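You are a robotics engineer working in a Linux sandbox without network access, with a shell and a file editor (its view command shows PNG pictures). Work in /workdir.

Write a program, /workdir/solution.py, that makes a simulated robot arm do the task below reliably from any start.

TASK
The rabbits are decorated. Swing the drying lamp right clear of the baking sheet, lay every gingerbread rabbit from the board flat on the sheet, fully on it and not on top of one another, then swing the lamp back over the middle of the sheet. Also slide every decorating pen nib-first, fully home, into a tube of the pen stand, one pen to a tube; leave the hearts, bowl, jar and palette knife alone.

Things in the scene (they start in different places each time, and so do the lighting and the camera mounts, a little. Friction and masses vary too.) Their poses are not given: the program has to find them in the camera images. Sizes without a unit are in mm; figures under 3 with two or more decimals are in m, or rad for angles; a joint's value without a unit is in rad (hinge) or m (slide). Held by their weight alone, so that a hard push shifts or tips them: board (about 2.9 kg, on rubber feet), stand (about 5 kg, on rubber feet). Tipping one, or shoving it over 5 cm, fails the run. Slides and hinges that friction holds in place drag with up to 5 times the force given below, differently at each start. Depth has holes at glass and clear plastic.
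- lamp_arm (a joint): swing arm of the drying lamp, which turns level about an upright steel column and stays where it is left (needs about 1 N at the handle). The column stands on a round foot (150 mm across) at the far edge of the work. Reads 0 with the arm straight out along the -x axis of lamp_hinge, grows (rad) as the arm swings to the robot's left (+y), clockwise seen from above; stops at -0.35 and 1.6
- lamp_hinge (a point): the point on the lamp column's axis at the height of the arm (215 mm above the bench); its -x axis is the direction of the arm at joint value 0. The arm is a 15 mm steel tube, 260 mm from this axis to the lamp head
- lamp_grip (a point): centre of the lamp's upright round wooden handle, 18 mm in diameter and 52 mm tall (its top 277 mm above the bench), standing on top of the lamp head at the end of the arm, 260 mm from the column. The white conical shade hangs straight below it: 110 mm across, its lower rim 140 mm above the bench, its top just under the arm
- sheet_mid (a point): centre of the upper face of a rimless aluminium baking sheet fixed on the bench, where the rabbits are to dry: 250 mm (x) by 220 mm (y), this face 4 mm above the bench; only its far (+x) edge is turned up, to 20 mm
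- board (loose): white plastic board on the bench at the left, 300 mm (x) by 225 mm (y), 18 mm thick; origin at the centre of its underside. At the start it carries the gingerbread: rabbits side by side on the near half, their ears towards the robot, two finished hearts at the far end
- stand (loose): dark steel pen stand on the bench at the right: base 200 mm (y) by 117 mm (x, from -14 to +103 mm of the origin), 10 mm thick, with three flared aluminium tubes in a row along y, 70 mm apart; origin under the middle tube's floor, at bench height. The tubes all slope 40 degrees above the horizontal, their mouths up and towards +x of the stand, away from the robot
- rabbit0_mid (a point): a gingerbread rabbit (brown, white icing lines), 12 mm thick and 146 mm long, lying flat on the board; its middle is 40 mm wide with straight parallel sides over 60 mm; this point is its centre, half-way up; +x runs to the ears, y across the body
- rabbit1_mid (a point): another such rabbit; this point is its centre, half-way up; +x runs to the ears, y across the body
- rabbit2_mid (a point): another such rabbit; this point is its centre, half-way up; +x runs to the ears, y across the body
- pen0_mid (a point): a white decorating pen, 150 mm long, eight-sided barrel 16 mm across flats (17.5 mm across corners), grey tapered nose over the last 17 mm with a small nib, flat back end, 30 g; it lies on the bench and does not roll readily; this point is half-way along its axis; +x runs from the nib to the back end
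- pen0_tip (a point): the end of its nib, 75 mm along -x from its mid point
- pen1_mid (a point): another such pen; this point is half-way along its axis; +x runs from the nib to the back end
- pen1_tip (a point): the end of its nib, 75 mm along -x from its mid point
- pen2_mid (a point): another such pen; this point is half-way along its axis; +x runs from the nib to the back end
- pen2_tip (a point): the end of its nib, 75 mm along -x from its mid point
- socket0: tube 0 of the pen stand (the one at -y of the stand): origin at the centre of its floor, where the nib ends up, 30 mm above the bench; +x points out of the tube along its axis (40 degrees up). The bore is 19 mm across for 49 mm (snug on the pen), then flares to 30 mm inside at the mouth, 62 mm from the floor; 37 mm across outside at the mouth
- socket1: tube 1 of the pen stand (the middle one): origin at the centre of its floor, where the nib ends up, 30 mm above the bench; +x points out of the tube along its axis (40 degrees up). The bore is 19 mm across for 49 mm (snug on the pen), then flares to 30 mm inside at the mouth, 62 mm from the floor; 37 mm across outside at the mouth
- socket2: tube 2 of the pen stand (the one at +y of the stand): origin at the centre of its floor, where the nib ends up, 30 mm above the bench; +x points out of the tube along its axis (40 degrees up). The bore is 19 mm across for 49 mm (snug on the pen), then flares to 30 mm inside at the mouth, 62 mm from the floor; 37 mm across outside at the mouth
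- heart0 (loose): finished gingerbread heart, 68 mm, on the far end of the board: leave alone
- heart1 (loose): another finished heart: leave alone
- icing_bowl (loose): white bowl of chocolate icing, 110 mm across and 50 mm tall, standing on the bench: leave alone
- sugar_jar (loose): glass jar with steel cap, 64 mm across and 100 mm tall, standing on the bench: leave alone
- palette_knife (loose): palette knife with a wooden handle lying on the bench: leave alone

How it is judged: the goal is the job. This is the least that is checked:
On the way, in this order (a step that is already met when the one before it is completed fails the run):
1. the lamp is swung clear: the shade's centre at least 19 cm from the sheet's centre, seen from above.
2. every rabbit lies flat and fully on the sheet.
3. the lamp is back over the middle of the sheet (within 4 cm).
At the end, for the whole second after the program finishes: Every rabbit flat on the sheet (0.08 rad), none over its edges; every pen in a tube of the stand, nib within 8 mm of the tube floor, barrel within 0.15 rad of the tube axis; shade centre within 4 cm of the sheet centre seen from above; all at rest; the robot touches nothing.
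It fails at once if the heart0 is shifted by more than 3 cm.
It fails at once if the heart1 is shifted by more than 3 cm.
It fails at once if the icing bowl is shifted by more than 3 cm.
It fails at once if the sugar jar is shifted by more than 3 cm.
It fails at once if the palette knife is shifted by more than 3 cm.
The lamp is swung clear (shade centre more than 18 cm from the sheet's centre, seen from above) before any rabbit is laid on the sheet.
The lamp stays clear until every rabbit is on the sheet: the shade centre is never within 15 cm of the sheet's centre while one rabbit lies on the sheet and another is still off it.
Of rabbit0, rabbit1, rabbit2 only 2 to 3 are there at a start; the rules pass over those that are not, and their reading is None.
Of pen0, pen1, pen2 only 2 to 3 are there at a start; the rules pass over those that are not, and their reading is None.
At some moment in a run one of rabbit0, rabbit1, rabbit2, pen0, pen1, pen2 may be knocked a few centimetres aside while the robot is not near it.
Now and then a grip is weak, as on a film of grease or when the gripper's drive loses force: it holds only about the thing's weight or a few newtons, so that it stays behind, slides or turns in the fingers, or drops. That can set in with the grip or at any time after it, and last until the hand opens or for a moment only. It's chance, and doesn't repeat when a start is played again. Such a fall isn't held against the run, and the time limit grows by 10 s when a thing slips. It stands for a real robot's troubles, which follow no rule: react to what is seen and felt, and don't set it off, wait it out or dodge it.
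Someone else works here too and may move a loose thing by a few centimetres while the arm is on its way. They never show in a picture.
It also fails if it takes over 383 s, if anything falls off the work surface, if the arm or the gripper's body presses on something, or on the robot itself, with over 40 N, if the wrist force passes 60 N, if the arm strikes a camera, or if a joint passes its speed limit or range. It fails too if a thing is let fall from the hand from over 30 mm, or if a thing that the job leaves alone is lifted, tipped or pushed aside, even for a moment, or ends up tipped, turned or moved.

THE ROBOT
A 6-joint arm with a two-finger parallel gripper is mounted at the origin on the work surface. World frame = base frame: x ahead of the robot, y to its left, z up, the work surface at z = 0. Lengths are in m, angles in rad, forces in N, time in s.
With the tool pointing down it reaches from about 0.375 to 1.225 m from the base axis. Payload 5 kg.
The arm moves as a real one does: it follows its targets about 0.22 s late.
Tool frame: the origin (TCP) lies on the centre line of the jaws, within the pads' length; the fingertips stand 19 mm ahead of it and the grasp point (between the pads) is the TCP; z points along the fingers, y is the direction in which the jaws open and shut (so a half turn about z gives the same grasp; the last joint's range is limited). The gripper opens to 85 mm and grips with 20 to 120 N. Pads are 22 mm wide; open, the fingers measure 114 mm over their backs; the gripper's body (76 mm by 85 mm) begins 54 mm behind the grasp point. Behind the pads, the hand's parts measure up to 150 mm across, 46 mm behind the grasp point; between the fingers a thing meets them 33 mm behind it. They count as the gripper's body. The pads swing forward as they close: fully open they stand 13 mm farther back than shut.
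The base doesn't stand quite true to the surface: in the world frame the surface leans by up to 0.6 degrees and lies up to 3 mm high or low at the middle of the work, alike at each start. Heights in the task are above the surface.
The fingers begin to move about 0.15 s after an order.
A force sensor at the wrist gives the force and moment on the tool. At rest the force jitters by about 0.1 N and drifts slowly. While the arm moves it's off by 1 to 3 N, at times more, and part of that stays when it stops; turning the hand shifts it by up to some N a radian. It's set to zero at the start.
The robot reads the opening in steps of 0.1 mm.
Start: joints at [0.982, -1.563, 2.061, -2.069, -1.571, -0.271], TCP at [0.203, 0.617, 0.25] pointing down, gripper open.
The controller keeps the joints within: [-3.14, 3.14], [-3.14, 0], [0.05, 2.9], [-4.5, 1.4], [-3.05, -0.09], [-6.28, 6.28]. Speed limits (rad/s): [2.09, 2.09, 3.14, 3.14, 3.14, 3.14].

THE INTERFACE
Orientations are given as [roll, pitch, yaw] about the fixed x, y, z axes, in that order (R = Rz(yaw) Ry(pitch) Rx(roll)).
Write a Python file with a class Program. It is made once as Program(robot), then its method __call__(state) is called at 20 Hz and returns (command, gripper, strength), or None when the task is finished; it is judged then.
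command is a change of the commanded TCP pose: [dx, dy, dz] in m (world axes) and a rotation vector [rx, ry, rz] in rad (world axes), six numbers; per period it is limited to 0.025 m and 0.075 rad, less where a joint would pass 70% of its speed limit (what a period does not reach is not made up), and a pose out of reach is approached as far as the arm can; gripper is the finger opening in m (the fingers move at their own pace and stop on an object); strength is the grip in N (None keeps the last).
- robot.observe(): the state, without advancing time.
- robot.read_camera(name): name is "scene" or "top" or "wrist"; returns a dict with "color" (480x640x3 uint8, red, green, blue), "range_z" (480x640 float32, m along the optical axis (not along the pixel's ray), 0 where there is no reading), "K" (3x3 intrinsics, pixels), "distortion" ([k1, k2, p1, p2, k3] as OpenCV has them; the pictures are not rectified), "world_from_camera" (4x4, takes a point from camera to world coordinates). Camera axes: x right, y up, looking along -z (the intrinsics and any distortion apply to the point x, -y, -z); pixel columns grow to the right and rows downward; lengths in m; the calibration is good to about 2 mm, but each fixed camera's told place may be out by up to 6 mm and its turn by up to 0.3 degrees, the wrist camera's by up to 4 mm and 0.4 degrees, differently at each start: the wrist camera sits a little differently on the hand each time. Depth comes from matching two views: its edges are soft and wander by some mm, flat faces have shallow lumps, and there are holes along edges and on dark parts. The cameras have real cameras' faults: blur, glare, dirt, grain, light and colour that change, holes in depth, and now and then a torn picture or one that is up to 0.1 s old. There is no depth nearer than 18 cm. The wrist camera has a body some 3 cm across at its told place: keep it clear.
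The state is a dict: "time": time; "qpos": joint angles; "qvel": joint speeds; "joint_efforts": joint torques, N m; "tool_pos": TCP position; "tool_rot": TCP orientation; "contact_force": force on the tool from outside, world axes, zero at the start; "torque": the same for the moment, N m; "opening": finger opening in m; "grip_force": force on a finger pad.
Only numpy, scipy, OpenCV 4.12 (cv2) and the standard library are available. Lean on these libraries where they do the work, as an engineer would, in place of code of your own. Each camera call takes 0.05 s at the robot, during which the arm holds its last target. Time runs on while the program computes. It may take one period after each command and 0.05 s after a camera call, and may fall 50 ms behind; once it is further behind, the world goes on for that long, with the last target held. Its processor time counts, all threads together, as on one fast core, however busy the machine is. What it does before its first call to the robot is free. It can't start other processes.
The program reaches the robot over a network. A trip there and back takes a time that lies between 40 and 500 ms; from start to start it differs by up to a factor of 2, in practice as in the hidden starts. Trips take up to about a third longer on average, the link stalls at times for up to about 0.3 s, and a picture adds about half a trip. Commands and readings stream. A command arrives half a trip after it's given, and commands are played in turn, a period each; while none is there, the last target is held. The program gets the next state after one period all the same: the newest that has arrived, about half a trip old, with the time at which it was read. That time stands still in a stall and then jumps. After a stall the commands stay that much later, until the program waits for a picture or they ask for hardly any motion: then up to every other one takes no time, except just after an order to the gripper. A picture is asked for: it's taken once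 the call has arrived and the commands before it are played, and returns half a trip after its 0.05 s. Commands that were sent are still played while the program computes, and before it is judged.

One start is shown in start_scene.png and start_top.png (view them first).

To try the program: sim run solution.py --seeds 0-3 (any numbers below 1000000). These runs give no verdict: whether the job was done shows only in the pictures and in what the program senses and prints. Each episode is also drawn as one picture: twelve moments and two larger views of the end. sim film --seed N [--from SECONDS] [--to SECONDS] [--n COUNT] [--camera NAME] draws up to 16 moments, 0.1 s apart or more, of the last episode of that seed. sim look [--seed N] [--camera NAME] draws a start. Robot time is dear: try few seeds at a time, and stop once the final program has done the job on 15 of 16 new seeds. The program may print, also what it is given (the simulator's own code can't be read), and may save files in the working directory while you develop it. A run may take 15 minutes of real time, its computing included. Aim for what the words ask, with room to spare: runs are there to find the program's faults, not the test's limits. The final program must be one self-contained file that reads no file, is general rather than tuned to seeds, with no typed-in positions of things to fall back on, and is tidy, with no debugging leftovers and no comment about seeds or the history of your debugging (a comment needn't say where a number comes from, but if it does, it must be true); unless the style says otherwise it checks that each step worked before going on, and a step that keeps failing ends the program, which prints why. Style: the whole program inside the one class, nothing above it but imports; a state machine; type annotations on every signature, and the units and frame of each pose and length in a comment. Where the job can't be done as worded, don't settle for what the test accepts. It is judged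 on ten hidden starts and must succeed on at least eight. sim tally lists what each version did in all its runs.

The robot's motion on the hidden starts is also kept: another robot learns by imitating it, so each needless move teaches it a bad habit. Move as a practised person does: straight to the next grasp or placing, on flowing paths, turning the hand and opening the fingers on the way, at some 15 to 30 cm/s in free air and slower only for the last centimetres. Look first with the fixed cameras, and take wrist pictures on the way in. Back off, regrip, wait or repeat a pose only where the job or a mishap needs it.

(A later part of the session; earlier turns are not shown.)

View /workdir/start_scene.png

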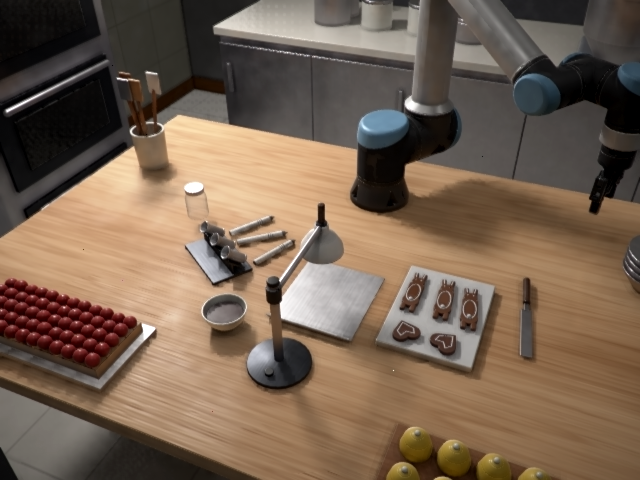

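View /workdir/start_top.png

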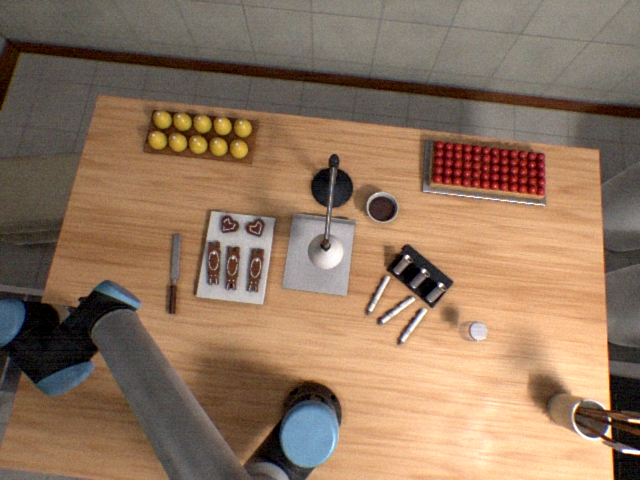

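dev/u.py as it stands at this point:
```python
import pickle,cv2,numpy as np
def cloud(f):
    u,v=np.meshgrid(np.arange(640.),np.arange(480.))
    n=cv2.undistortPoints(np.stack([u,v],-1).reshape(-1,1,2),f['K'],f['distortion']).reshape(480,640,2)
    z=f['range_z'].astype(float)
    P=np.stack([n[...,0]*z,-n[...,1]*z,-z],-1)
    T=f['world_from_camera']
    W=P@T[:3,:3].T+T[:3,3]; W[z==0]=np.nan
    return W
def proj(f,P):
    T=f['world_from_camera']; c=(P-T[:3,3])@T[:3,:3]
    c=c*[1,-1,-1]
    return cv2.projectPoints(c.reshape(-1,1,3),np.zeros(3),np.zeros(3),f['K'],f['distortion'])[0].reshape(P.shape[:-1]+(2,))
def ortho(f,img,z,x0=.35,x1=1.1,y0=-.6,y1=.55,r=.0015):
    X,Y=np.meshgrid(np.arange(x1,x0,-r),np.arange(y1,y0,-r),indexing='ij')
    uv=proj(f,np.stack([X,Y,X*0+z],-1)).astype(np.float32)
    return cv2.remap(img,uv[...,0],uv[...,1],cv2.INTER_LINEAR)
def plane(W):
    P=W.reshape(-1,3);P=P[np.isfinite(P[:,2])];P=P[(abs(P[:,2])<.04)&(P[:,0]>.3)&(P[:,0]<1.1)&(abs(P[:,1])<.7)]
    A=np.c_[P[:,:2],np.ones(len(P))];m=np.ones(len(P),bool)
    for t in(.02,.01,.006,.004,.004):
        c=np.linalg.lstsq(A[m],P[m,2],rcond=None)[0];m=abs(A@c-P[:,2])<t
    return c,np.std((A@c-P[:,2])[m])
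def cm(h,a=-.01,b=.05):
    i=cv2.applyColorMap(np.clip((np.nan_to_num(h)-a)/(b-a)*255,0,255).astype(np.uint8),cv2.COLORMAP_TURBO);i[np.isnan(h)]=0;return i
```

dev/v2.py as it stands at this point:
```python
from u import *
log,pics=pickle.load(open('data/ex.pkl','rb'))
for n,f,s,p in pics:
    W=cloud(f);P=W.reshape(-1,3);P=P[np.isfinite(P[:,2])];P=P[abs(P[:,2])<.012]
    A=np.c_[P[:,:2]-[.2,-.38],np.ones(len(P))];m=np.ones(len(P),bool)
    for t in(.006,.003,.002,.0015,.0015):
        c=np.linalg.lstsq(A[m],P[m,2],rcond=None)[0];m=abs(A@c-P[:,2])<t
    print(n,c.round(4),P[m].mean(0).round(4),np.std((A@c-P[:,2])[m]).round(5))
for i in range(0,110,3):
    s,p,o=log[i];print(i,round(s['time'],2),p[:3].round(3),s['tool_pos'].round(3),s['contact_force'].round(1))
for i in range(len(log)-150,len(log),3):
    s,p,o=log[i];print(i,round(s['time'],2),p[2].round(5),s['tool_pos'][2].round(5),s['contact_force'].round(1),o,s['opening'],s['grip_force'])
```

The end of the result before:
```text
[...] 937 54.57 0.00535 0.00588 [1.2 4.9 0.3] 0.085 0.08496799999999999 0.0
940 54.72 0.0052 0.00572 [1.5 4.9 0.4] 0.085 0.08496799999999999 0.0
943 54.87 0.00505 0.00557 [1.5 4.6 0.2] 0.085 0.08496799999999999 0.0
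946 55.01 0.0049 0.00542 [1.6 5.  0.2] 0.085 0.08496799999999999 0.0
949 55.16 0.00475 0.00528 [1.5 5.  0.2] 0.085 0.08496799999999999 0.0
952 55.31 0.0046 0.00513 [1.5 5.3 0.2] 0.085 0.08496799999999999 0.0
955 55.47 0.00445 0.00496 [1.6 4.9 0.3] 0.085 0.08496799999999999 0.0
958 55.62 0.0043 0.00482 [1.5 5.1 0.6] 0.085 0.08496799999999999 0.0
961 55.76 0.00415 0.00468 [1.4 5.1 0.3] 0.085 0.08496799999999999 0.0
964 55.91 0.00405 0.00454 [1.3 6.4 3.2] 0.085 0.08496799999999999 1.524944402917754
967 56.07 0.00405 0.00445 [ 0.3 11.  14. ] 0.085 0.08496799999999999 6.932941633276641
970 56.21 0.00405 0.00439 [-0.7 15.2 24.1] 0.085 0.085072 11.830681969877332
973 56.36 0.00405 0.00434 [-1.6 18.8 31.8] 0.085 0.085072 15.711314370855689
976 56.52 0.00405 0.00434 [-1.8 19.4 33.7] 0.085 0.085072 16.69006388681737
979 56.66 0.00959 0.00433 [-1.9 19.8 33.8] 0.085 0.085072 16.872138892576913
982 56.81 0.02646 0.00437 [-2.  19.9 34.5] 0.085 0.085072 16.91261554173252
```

```bash
cd /workdir; cat > dev/v2.py <<'E'
from u import *
from scipy.optimize import least_squares
log,pics=pickle.load(open('data/ex.pkl','rb'))
D={n:f for n,f,s,p in pics}
def flat(f):
    W=cloud(f);P=W.reshape(-1,3);P=P[np.isfinite(P[:,2])];Q=P[abs(P[:,2])<.008]
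    A=np.c_[Q[:,:2],np.ones(len(Q))];m=np.ones(len(Q),bool)
    for t in(.004,.003,.002,.0015,.0015):
        c=np.linalg.lstsq(A[m],Q[m,2],rcond=None)[0];m=abs(A@c-Q[:,2])<t
    P[:,2]-=P[:,:2]@c[:2]+c[2];return P
def plot(a,b,c,ra,rb,s=5,lo=0,hi=1):
    im=np.full((int((rb[1]-rb[0])*s),int((ra[1]-ra[0])*s),3),255,np.uint8)
    for g in range(-300,300,10):
        col=(0,0,0) if g==0 else (190,190,190)
        cv2.line(im,(int((g-ra[0])*s),0),(int((g-ra[0])*s),9999),col);cv2.line(im,(0,int((rb[1]-g)*s)),(9999,int((rb[1]-g)*s)),col)
    u=((a-ra[0])*s).astype(int);v=((rb[1]-b)*s).astype(int);m=(u>=0)&(v>=0)&(u<im.shape[1])&(v<im.shape[0])
    im[v[m],u[m]]=cm(c[m][:,None],lo,hi)[:,0];return im
P=flat(D['rab2'])*1000
m=(P[:,2]>26)&(abs(P[:,1]-335)<30)&(P[:,0]<520);Q=P[m];c=Q.mean(0);ax=np.linalg.svd(Q[:,:2]-c[:2],full_matrices=False)[2][0];ax*=-np.sign(ax[0])
q=(Q[:,:2]-c[:2])@np.array([ax,[-ax[1],ax[0]]]).T;print(np.median(Q[:,2]),q.min(0),q.max(0))
i1=plot(q[:,0],q[:,1],Q[:,2],(-90,90),(-30,30),7,20,36)
P=flat(D['st'])*1000
def loc(P,x):
    c,s=np.cos(x[2]),np.sin(x[2]);d=P-[x[0],x[1],0];return np.c_[d[:,0]*c+d[:,1]*s,-d[:,0]*s+d[:,1]*c,d[:,2]]
def tube(L):
    a=np.radians(40);s=L[:,0]*np.cos(a)+(L[:,2]-30)*np.sin(a);n=-L[:,0]*np.sin(a)+(L[:,2]-30)*np.cos(a);y=L[:,1]-70*np.clip(np.round(L[:,1]/70),-1,1);return s,n,y
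x=np.array([442,-295,-.66,12.])
for it in range(5):
    s,n,y=tube(loc(P,x));m=(s>5)&(s<45)&(n>2)&(abs(y)<14)&(n<22)
    def r(x):
        s,n,y=tube(loc(P[m],x));return np.hypot(n,y)-x[3]
    o=least_squares(r,x,loss='soft_l1',f_scale=.5);x=o.x;print(x,np.std(o.fun))
L=loc(P,x);s,n,y=tube(L);m=(abs(L[:,1])<110)&((abs(y)<2)|(abs(y)>25))
i2=plot(L[m,0],L[m,2],abs(y[m]),(-50,130),(-5,95),7,0,40)
m=(s>10)&(s<40)&(n>-30)
i3=plot(L[m,1],n[m],s[m],(-90,90),(-30,20),7,0,60)
cv2.imwrite('pics/a.png',np.vstack([i1,i2,i3]))
P=flat(D['lamp'])*1000;Q=P[P[:,2]>268];c=Q.mean(0);print(c);r=np.hypot(*(P[:,:2]-c[:2]).T)
i1=plot(r,P[:,2],r,(0,200),(120,290),4,0,200)
d=pickle.load(open('data/cap_2.pkl','rb'))['wrist'][0]
i2=cv2.resize((255*(d['color'][300:470,::1,::-1]/255)**.6).astype(np.uint8)[:,330:530],None,fx=4,fy=4,interpolation=cv2.INTER_CUBIC)
cv2.imwrite('pics/b.png',np.hstack([i1,i2]))
E
python3 dev/v2.py
```

View /workdir/pics/a.png

View /workdir/pics/b.png

```text
30.335798863581484 [-91.56639748 -41.43140146] [65.75648788 21.51437693]
[ 442.46122151 -303.12978634   -0.67256257   12.45741576] 0.647678814114605
[ 442.37306485 -303.13949107   -0.67210318   12.42507773] 0.6261364228584044
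[ 442.37889405 -303.14376488   -0.67210701   12.42885198] 0.6261304273019669
[ 442.37675922 -303.14192093   -0.67210911   12.42738552] 0.626106036846946
[ 442.37818888 -303.14351393   -0.67210537   12.42843115] 0.6261569154819402
[506.84027938  -5.6003283  278.0664979 ]
```

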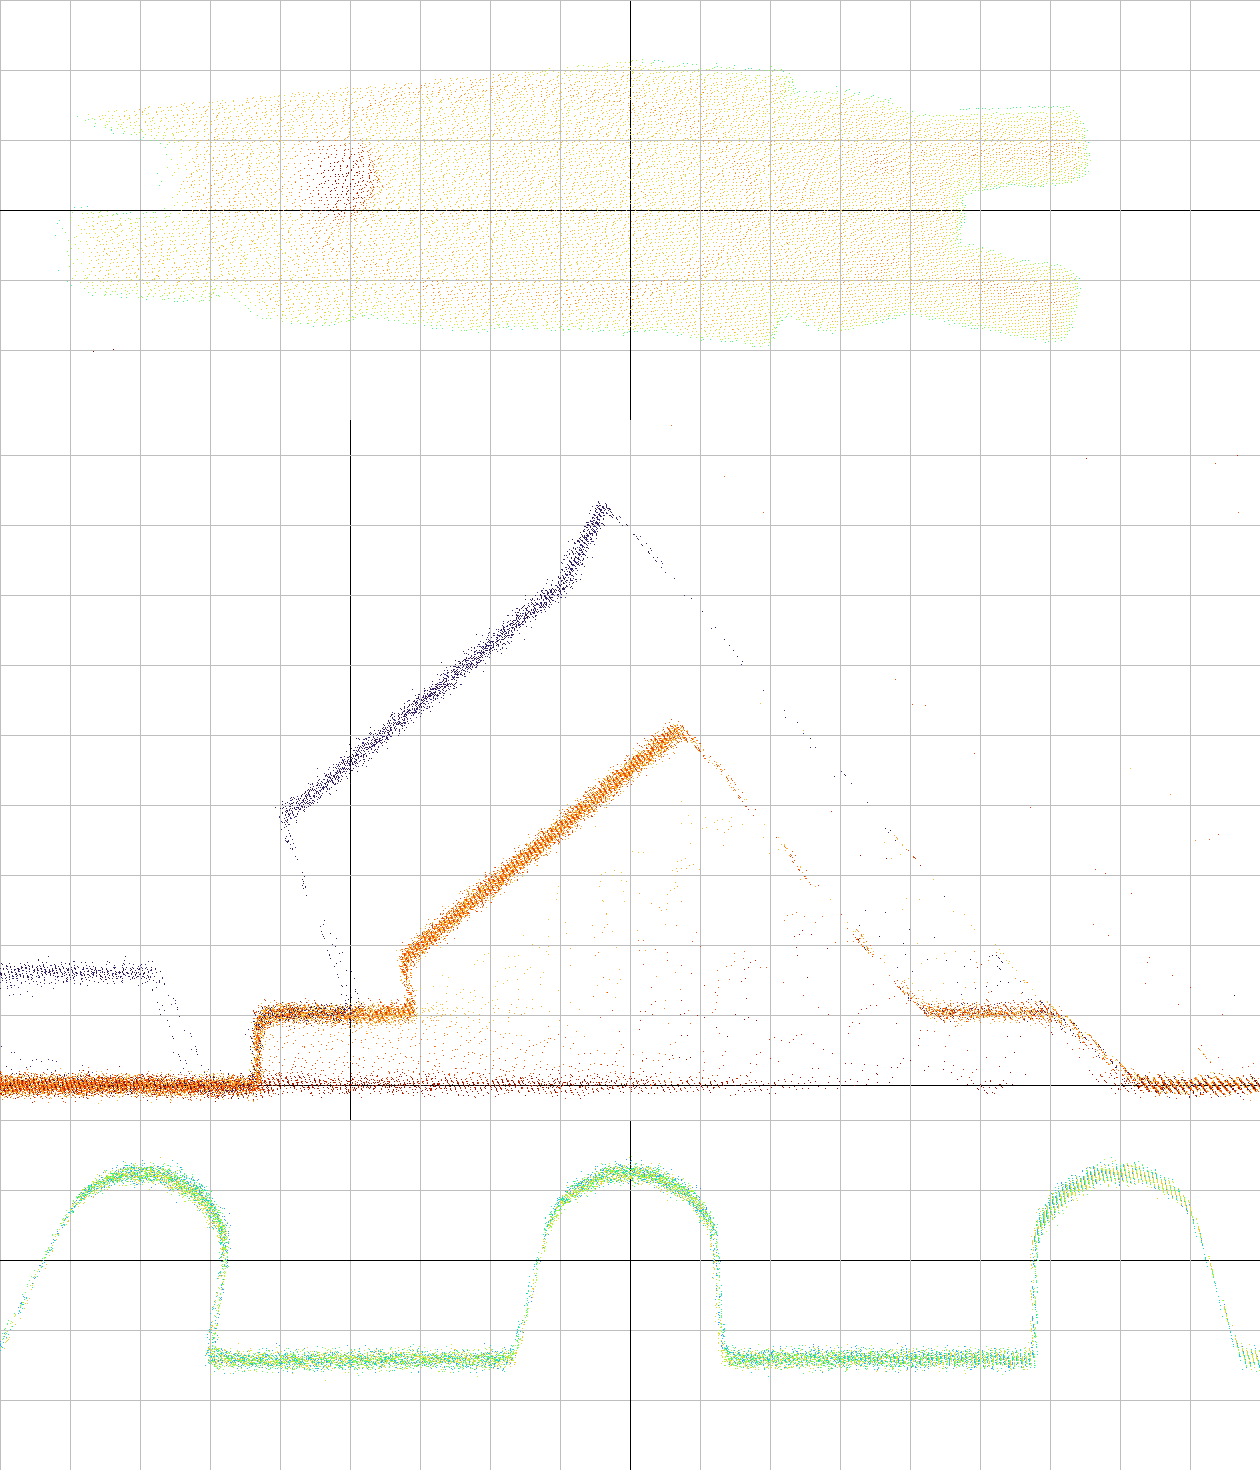

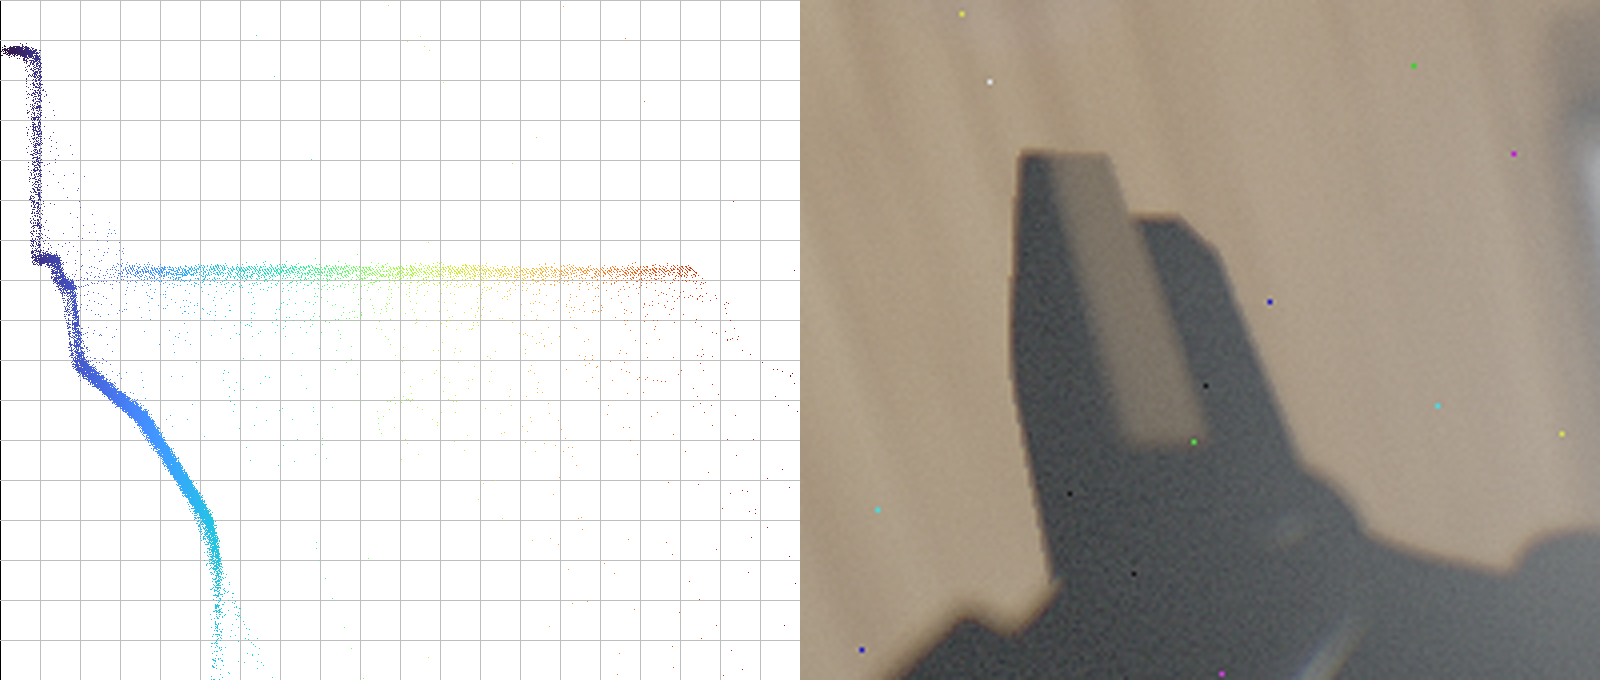

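```bash
cd /workdir; cat > dev/v2.py <<'E'
from u import *
from scipy.optimize import least_squares
from scipy.spatial.transform import Rotation as Ro
from scipy.ndimage import map_coordinates
np.set_printoptions(suppress=True,precision=2,linewidth=160)
log,pics=pickle.load(open('data/ex.pkl','rb'))
def bench(f):
    W=cloud(f)[::4,::4];P=W.reshape(-1,3);P=P[np.isfinite(P[:,2])];Q=P[abs(P[:,2])<.012]
    A=np.c_[Q[:,:2],np.ones(len(Q))];m=np.ones(len(Q),bool)
    for t in(.004,.003,.002,.0015,.0015):
        c=np.linalg.lstsq(A[m],Q[m,2],rcond=None)[0];m=abs(A@c-Q[:,2])<t
    T=f['world_from_camera'];return (Q[m]-T[:3,3])@T[:3,:3],T
V=[bench(f) for n,f,s,p in pics if not n.endswith('_a')]
def r(x):
    o=[]
    for Q,T in V:
        P=(Ro.from_rotvec(x[:3]).apply(Q*(1+x[9]))+x[3:6])@T[:3,:3].T+T[:3,3];o.append(P[:,2]-P[:,:2]@x[6:8]-x[8])
    return np.r_[np.concatenate(o),x[:6]*.1]
o=least_squares(r,np.zeros(10));print(o.x*1000,np.std(o.fun));B=o.x[6:9];print('at touch',B@[.2,-.38,1])
f,s=pics[0][1:3];R=Ro.from_euler('xyz',s['tool_rot']).as_matrix();M=R.T@f['world_from_camera'][:3,:3];t0=R.T@(f['world_from_camera'][:3,3]-s['tool_pos'])
print('tool frame rot',M@o.x[:3]*1000,'trans',M@o.x[3:6]*1000)
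for k in range(10):
    d=pickle.load(open(f'data/cap_{k}.pkl','rb'));f=d['wrist'][0];s=d['state'];Q,T=bench(f)
    def r(x):
        P=(Ro.from_rotvec([x[0],x[1],0]).apply(Q@M.T)+t0+[0,0,x[2]])@R.T+s['tool_pos'];return P[:,2]-P[:,:2]@B[:2]-B[2]
    g=least_squares(r,np.zeros(3)).x
    half=s['opening']/2;E=[]
    for sg in(-1,1):
        for a in np.linspace(-.006,.006,8):E.append([a,sg*half,.006,0,-sg,0])
        for a in np.linspace(-.016,0,8):E.append([-.011,sg*half,a,0,-sg,0])
        for a in np.linspace(.0015,.005,8):E.append([.011,sg*(half+a),.003,1,0,0])
    E=np.array(E);D=np.tile(np.repeat([[1,0,0],[0,0,1],[0,1,0]],8,0),(2,1))
    def pr(P,x):
        c=(Ro.from_rotvec([g[0],g[1],x[3]]).inv().apply(P-t0-x[:3]))@M*[1,-1,-1]
        return cv2.projectPoints(c,np.zeros(3),np.zeros(3),f['K'],f['distortion'])[0][:,0]
    x=np.zeros(4);G=cv2.GaussianBlur(f['color'][...,1].astype(np.float32),(0,0),.8);H=(f['range_z']==0).astype(np.float32)
    for it in range(3):
        u=pr(E[:,:3],x);tg=pr(E[:,:3]+D*.001,x)-u;n=tg[:,::-1]*[1,-1];n/=np.linalg.norm(n,axis=1)[:,None]
        n*=np.sign(np.sum(n*(pr(E[:,:3]+E[:,3:]*.001,x)-u),1))[:,None]
        w=np.arange(-20,20.1,.5) if it<2 else np.arange(-5,5.1,.25)
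        S=(u[:,None]+w[None,:,None]*n[:,None])[...,::-1].transpose(2,0,1)
        if it<2: off=map_coordinates(H,S,order=1).sum(1)*.5-20-1
        else:
            gr=np.gradient(map_coordinates(G,S,order=1),axis=1);gr=np.clip(gr-.5*gr.max(1,keepdims=True),0,None);off=gr@w/(gr.sum(1)+1e-9)
        m=u+off[:,None]*n
        o=least_squares(lambda x:np.r_[np.sum((pr(E[:,:3],x)-m)*n,1),x[3]*300],x,loss='soft_l1',f_scale=1,x_scale=.001);x=o.x
    print(k,'plane',g*1000,'fingers',x*1000,'dz',round((x[2]-g[2])*1000,2),o.fun[:48].reshape(6,8).mean(1),np.std(o.fun).round(2))
E
python3 dev/v2.py
```

```text
[ 3.81 -2.86  2.44  8.85  1.83 -0.26 -6.46  4.29  1.34 -1.36] 0.0006368101973035557
at touch -0.0015802375455591811
tool frame rot [-1.93  3.81 -3.22] trans [1.66 8.85 0.83]
0 plane [-6.78  2.3   2.07] fingers [ 2.03 -1.81  2.65 -0.69] dz 0.59 [-0.63  1.02  0.51 -0.31  0.43  0.12] 0.55
1 plane [-2.69  2.72  0.41] fingers [ 1.62  2.72  1.78 -0.42] dz 1.37 [-0.46  0.7   0.44 -0.19  0.27  0.05] 0.41
2 plane [ 2.48  0.89 -1.1 ] fingers [ 3.19 -0.13  0.9  -4.02] dz 2.0 [-0.58  0.89  0.38 -0.19  0.29  0.16] 0.52
3 plane [-3.88  2.88  2.13] fingers [-0.43 -0.47  3.07 -2.38] dz 0.94 [-0.65  1.12  0.51 -0.33  0.46  0.17] 0.6
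4 plane [-2.5   3.01 -5.01] fingers [-0.71  0.06 -1.85  0.89] dz 3.16 [-0.61  1.07  0.68 -0.27  0.4   0.03] 0.58
5 plane [-0.2   0.78 -2.21] fingers [-2.45 -0.89 -0.36 -3.73] dz 1.85 [-0.64  1.12  0.53 -0.23  0.36  0.18] 0.61
6 plane [-3.24  2.99  3.37] fingers [-0.11 -1.3   4.23 -0.98] dz 0.86 [-0.6   0.95  0.53 -0.23  0.34  0.11] 0.53
7 plane [0.03 4.89 0.75] fingers [-0.2   1.58  2.1   1.34] dz 1.35 [-0.61  1.03  0.72 -0.28  0.4   0.02] 0.58
8 plane [2.62 2.08 0.98] fingers [ 1.06  1.63  2.05 -5.53] dz 1.06 [-0.49  0.75  0.32 -0.24  0.34  0.19] 0.49
9 plane [ 0.15 -3.32  1.46] fingers [ 0.71 -1.3   2.67 -1.45] dz 1.21 [-0.55  0.86  0.46 -0.27  0.37  0.13] 0.49
```

```bash
cd /workdir; cat > solution.py <<'E'
"""Swing the lamp clear, lay the rabbits on the sheet, stow the pens, swing the lamp back."""
from collections import Counter
from typing import Any, Callable, Generator, NamedTuple, Optional, Sequence

import cv2
import numpy as np
from scipy.ndimage import map_coordinates
from scipy.optimize import least_squares, minimize
from scipy.spatial.transform import Rotation


class Program:
    """State machine: a state is a generator that yields one command a period and returns the next state.

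    Units are m, rad, N and s unless a comment says otherwise. Frames:
      world  the robot's base frame, in which commands are sent and the state is read.
      bench  the world frame tipped and raised so that z = 0 is the measured work surface.
      tool   origin at the TCP, z along the fingers, y across the jaws, x towards the wrist camera.
    A pose is [x, y, z, yaw, pitch, roll] in the bench frame, R = Rz(yaw) Ry(pitch) Rx(pi + roll):
    the hand points straight down when pitch and roll are 0. The pose of a rabbit or a pen is that of
    a hand squarely above it, placed at its centre (a pen's x then runs to its nib).
    A spot is [x, y, yaw] on the bench, in the bench frame.
    """

    Steps = Generator[np.ndarray, None, Any]
    State = Generator[np.ndarray, None, str]

    class View(NamedTuple):
        points: np.ndarray      # N x 3, m, bench frame
        grey: np.ndarray        # N, brightness of each point
        frame: dict             # the picture as read

    class Chart(NamedTuple):
        origin: np.ndarray      # x, y of cell [0, 0], m, bench frame
        cell: float             # m
        height: np.ndarray      # m above the bench, NaN where unseen

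    class Shape(NamedTuple):
        points: np.ndarray      # N x 2, m, in the thing's own frame
        weights: np.ndarray     # sum to 0.5 within the outline and to -0.5 just outside it

    # Motion.
    PERIOD = 0.05
    FAST, NEAR, SLOW = 0.28, 0.12, 0.04     # m/s: free air, close to things, the last centimetre
    ACCELERATION = 0.7                      # m/s^2
    LEVER = 0.24                            # m of path that one rad of turning counts for
    BUMP = 18.0                             # N of unexpected force that stops a move
    TRIES = 5                               # failures of one step that end the program

    # Gripper, tool frame.
    GRIP = 20.0                             # N
    FINGER_THICKNESS, PAD_HALF_WIDTH = 0.0145, 0.011
    TIP_GAP = 0.0035                        # fingertips above what the gripped thing lies on

    # Lamp; heights above the bench.
    LAMP_ARM, HANDLE_WIDTH = 0.26, 0.018
    HANDLE_GRIP_Z, OVER_HANDLE_Z, LAMP_LOOK_Z = 0.256, 0.315, 0.345
    LAMP_CLEAR = 1.2                        # rad to the left of the sheet's centre

    # Sheet and rabbits.
    SHEET_HALF, SHEET_TOP = np.array([0.125, 0.110]), 0.004
    RABBIT_LENGTH, RABBIT_WIDTH, RABBIT_THICKNESS = 0.146, 0.040, 0.012
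    SLOT_PITCH = 0.066                      # between rabbits on the sheet
    LOOK_Z, CARRY_Z, SEARCH_Z = 0.125, 0.085, 0.27      # TCP above the bench

    # Pens and stand.
    PEN_LENGTH, PEN_WIDTH = 0.150, 0.016
    PEN_HOLD = 0.081                        # from the nib to the grasp
    TUBE_SLOPE = np.radians(40.0)
    TUBE_PITCH, TUBE_FLOOR_Z, TUBE_LENGTH, TUBE_RADIUS = 0.070, 0.030, 0.062, 0.0125
    RAMP_DROP = 0.014                       # from the tubes' axes to the ramp that carries them

    def __init__(self, robot: Any) -> None:
        self.robot = robot
        self.now: dict = {}                             # newest state, world frame
        self.pose = np.zeros(6)                         # commanded pose, bench frame
        self.sent = np.eye(4)                           # commanded tool frame in the world frame
        self.opening = 0.085                            # commanded, m
        self.world_from_bench = np.eye(4)
        self.tool_from_camera = np.eye(4)               # wrist camera as told
        self.camera_fix = np.eye(4)                     # true wrist camera frame in the told one
        self.top_shift = np.zeros(2)                    # x, y correction of the top camera, m
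        self.rays: dict[str, np.ndarray] = {}
        self.first_frame: dict = {}
        self.failures: Counter = Counter()

        self.handle = np.zeros(2)                       # x, y, bench frame
        self.hinge = np.zeros(2)                        # x, y, bench frame
        self.sheet = np.zeros(3)                        # spot
        self.stand = np.zeros(3)                        # spot
        self.rabbits: list[np.ndarray] = []             # poses of those not in the hand
        self.pens: list[np.ndarray] = []                # poses of those lying loose
        self.rabbit_count = self.pen_count = 0
        self.tubes: dict[int, float] = {}               # filled tube (-1, 0, 1): m short of home
        self.picked = np.zeros(6)                       # pose in which the held thing lay
        self.hold = np.zeros(3)                         # held thing's centre, tool frame
        self.sheet_changed = False                      # the top camera's doubt about laid rabbits

        # Outlines in mm, each given as the half with y > 0.
        self.rabbit_shape = self._shape([(-60, 0), (-60, 4), (-73, 5), (-73, 17), (-50, 17), (-40, 20),
                                         (35, 20), (38, 17), (73, 17), (73, 5), (55, 4), (55, 0)], 8, 2)
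        self.pen_shape = self._shape([(-74, 7.5), (74, 7.5)], 8, 2)
        self.sheet_shape = self._shape([(-125, 110), (125, 110)], 16, 3)
        self.ramp_shape = self._shape([(5, 83), (47, 83)], 24, 3)
        self.shade_shape = self._shape([(52 * np.cos(a), 52 * np.sin(a))
                                        for a in np.linspace(0, np.pi, 20)], 24, 3)

        self.states: dict[str, Callable[[], Program.State]] = {
            "survey": self._survey, "find lamp": self._find_lamp, "swing clear": self._swing_clear,
            "pick rabbit": self._pick_rabbit, "lay rabbit": self._lay_rabbit,
            "pick pen": self._pick_pen, "insert pen": self._insert_pen,
            "check pens": self._check_pens, "seat pen": self._seat_pen,
            "check sheet": self._check_sheet, "swing back": self._swing_back}
        self.machine = self._run()

    def __call__(self, state: dict) -> Optional[tuple[np.ndarray, float, float]]:
        self.now = state
        command = next(self.machine, None)
        return None if command is None else (command, self.opening, self.GRIP)

    def _run(self) -> Steps:
        state = "survey"
        while state in self.states:
            state = yield from self.states[state]()
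        yield from self._wait(0.3)
        print(f"{state} at {self.now['time']:.1f} s")

    def _retry(self, why: str, state: str) -> str:
        """Count a failure and name the state that deals with it, or give up."""
        self.failures[why] += 1
        if self.failures[why] >= self.TRIES:
            return f"gave up ({why}, {self.TRIES} times)"
        print(f"{self.now['time']:.1f} s: {why}")
        return state

    # ------------------------------------------------------------------ states: the lamp

    def _survey(self) -> State:
        """Find everything roughly with the top camera."""
        self.sent = self._tool_frame()
        self.pose = np.r_[self.now["tool_pos"], self.now["tool_rot"][2], 0.0, 0.0]
        view = self._top_view()
        chart = self._chart(view.points, np.array([0.6, 0.0]), (0.45, 0.65), 0.004)
        if not (self._locate_lamp(view, chart) and self._locate_stand(view, chart, None)):
            yield from self._wait(0.2)
            return self._retry("the top camera does not show the lamp and the stand", "survey")
        self.rabbits = self._see_rabbits(view, chart, [])[0]
        self.pens = self._see_pens(view, self._chart(view.points, self.stand, 0.32, 0.004), [])[0]
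        self.rabbit_count, self.pen_count = len(self.rabbits), len(self.pens)
        if not (self.rabbits and self.pens):
            yield from self._wait(0.2)
            return self._retry("the top camera does not show rabbits and pens", "survey")
        self.first_frame = self.robot.read_camera("wrist")
        self.tool_from_camera = np.linalg.inv(self._tool_frame()) @ self.first_frame["world_from_camera"]
        return "find lamp"

    def _find_lamp(self) -> State:
        """From above the handle, calibrate the wrist camera and measure the lamp and the sheet."""
        look = self._shifted(self._handle_pose(self._lamp_angle(self.handle), self.LAMP_LOOK_Z), [0.01, 0, 0])
        yield from self._move([(self._between(self.pose, look, 0.6, look[2]), self.FAST), (look, self.FAST)])
        yield from self._wait(0.25)
        frame = self.robot.read_camera("wrist")
        if not self._calibrate([self.first_frame, frame]):
            self.first_frame = frame if self.failures["the wrist camera cannot be calibrated"] else self.first_frame
            return self._retry("the wrist camera cannot be calibrated", "find lamp")
        view = self._wrist_view(frame)
        chart = self._chart(view.points, self.handle, 0.3, 0.003)
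        rough = self.handle
        if not (self._locate_lamp(view, chart) and self._locate_sheet(chart)):
            return self._retry("the wrist camera does not show the lamp and the sheet", "find lamp")
        self.top_shift += self.handle - rough
        for thing in [self.stand, *self.rabbits, *self.pens]:
            thing[:2] += self.top_shift
        return "swing clear"

    def _swing_clear(self) -> State:
        if (yield from self._swing(self._lamp_angle(self.sheet) - self.LAMP_CLEAR)):
            return "pick rabbit"
        return (yield from self._refind_lamp("the lamp did not swing clear", "swing clear"))

    def _swing_back(self) -> State:
        yield from self._swing(self._lamp_angle(self.sheet))
        if (yield from self._look_at_lamp()) and np.linalg.norm(self.handle - self.sheet[:2]) < 0.03:
            return "done"
        return self._retry("the lamp is not over the middle of the sheet", "swing back")

    def _refind_lamp(self, why: str, state: str) -> State:
        yield from self._look_at_lamp()
        return self._retry(why, state)

    def _look_at_lamp(self) -> Steps:
        yield from self._travel(self._at_height(self.pose, self.LAMP_LOOK_Z), self.FAST)
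        view = yield from self._look()
        return self._locate_lamp(view, self._chart(view.points, self.pose, 0.3, 0.003))

    def _swing(self, goal: float) -> Steps:
        """Take the lamp by its handle to the bench angle goal; True if it stayed in hand all the way."""
        start = self._lamp_angle(self.handle)
        grip = self._handle_pose(start, self.HANDLE_GRIP_Z)
        self.opening = 0.045
        legs = [(self._at_height(grip, self.HANDLE_GRIP_Z + 0.015), self.NEAR), (grip, self.SLOW)]
        if np.linalg.norm(grip[:2] - self.pose[:2]) > 0.04:
            above = self._at_height(grip, self.OVER_HANDLE_Z + 0.015)
            legs = [(self._between(self.pose, above, 0.5, above[2]), self.FAST), (above, self.FAST)] + legs
        else:
            legs = [(self._at_height(grip, self.OVER_HANDLE_Z - 0.01), self.FAST)] + legs
        swung = (yield from self._move(legs, blend=0.03)) and (yield from self._grip(self.HANDLE_WIDTH))
        if swung:
            arc = [(self._handle_pose(a, self.HANDLE_GRIP_Z), 0.25) for a in np.linspace(start, goal, 30)[1:]]
            swung = yield from self._move(arc, width=self.HANDLE_WIDTH, bump=35.0)
            self.handle = self.pose[:2].copy()
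            yield from self._wait(0.15)
        yield from self._release(0.050)
        return swung

    def _lamp_angle(self, point: np.ndarray) -> float:
        """Direction from the hinge to a point, 0 to 2 pi in the bench frame."""
        return float(np.arctan2(point[1] - self.hinge[1], point[0] - self.hinge[0]) % (2 * np.pi))

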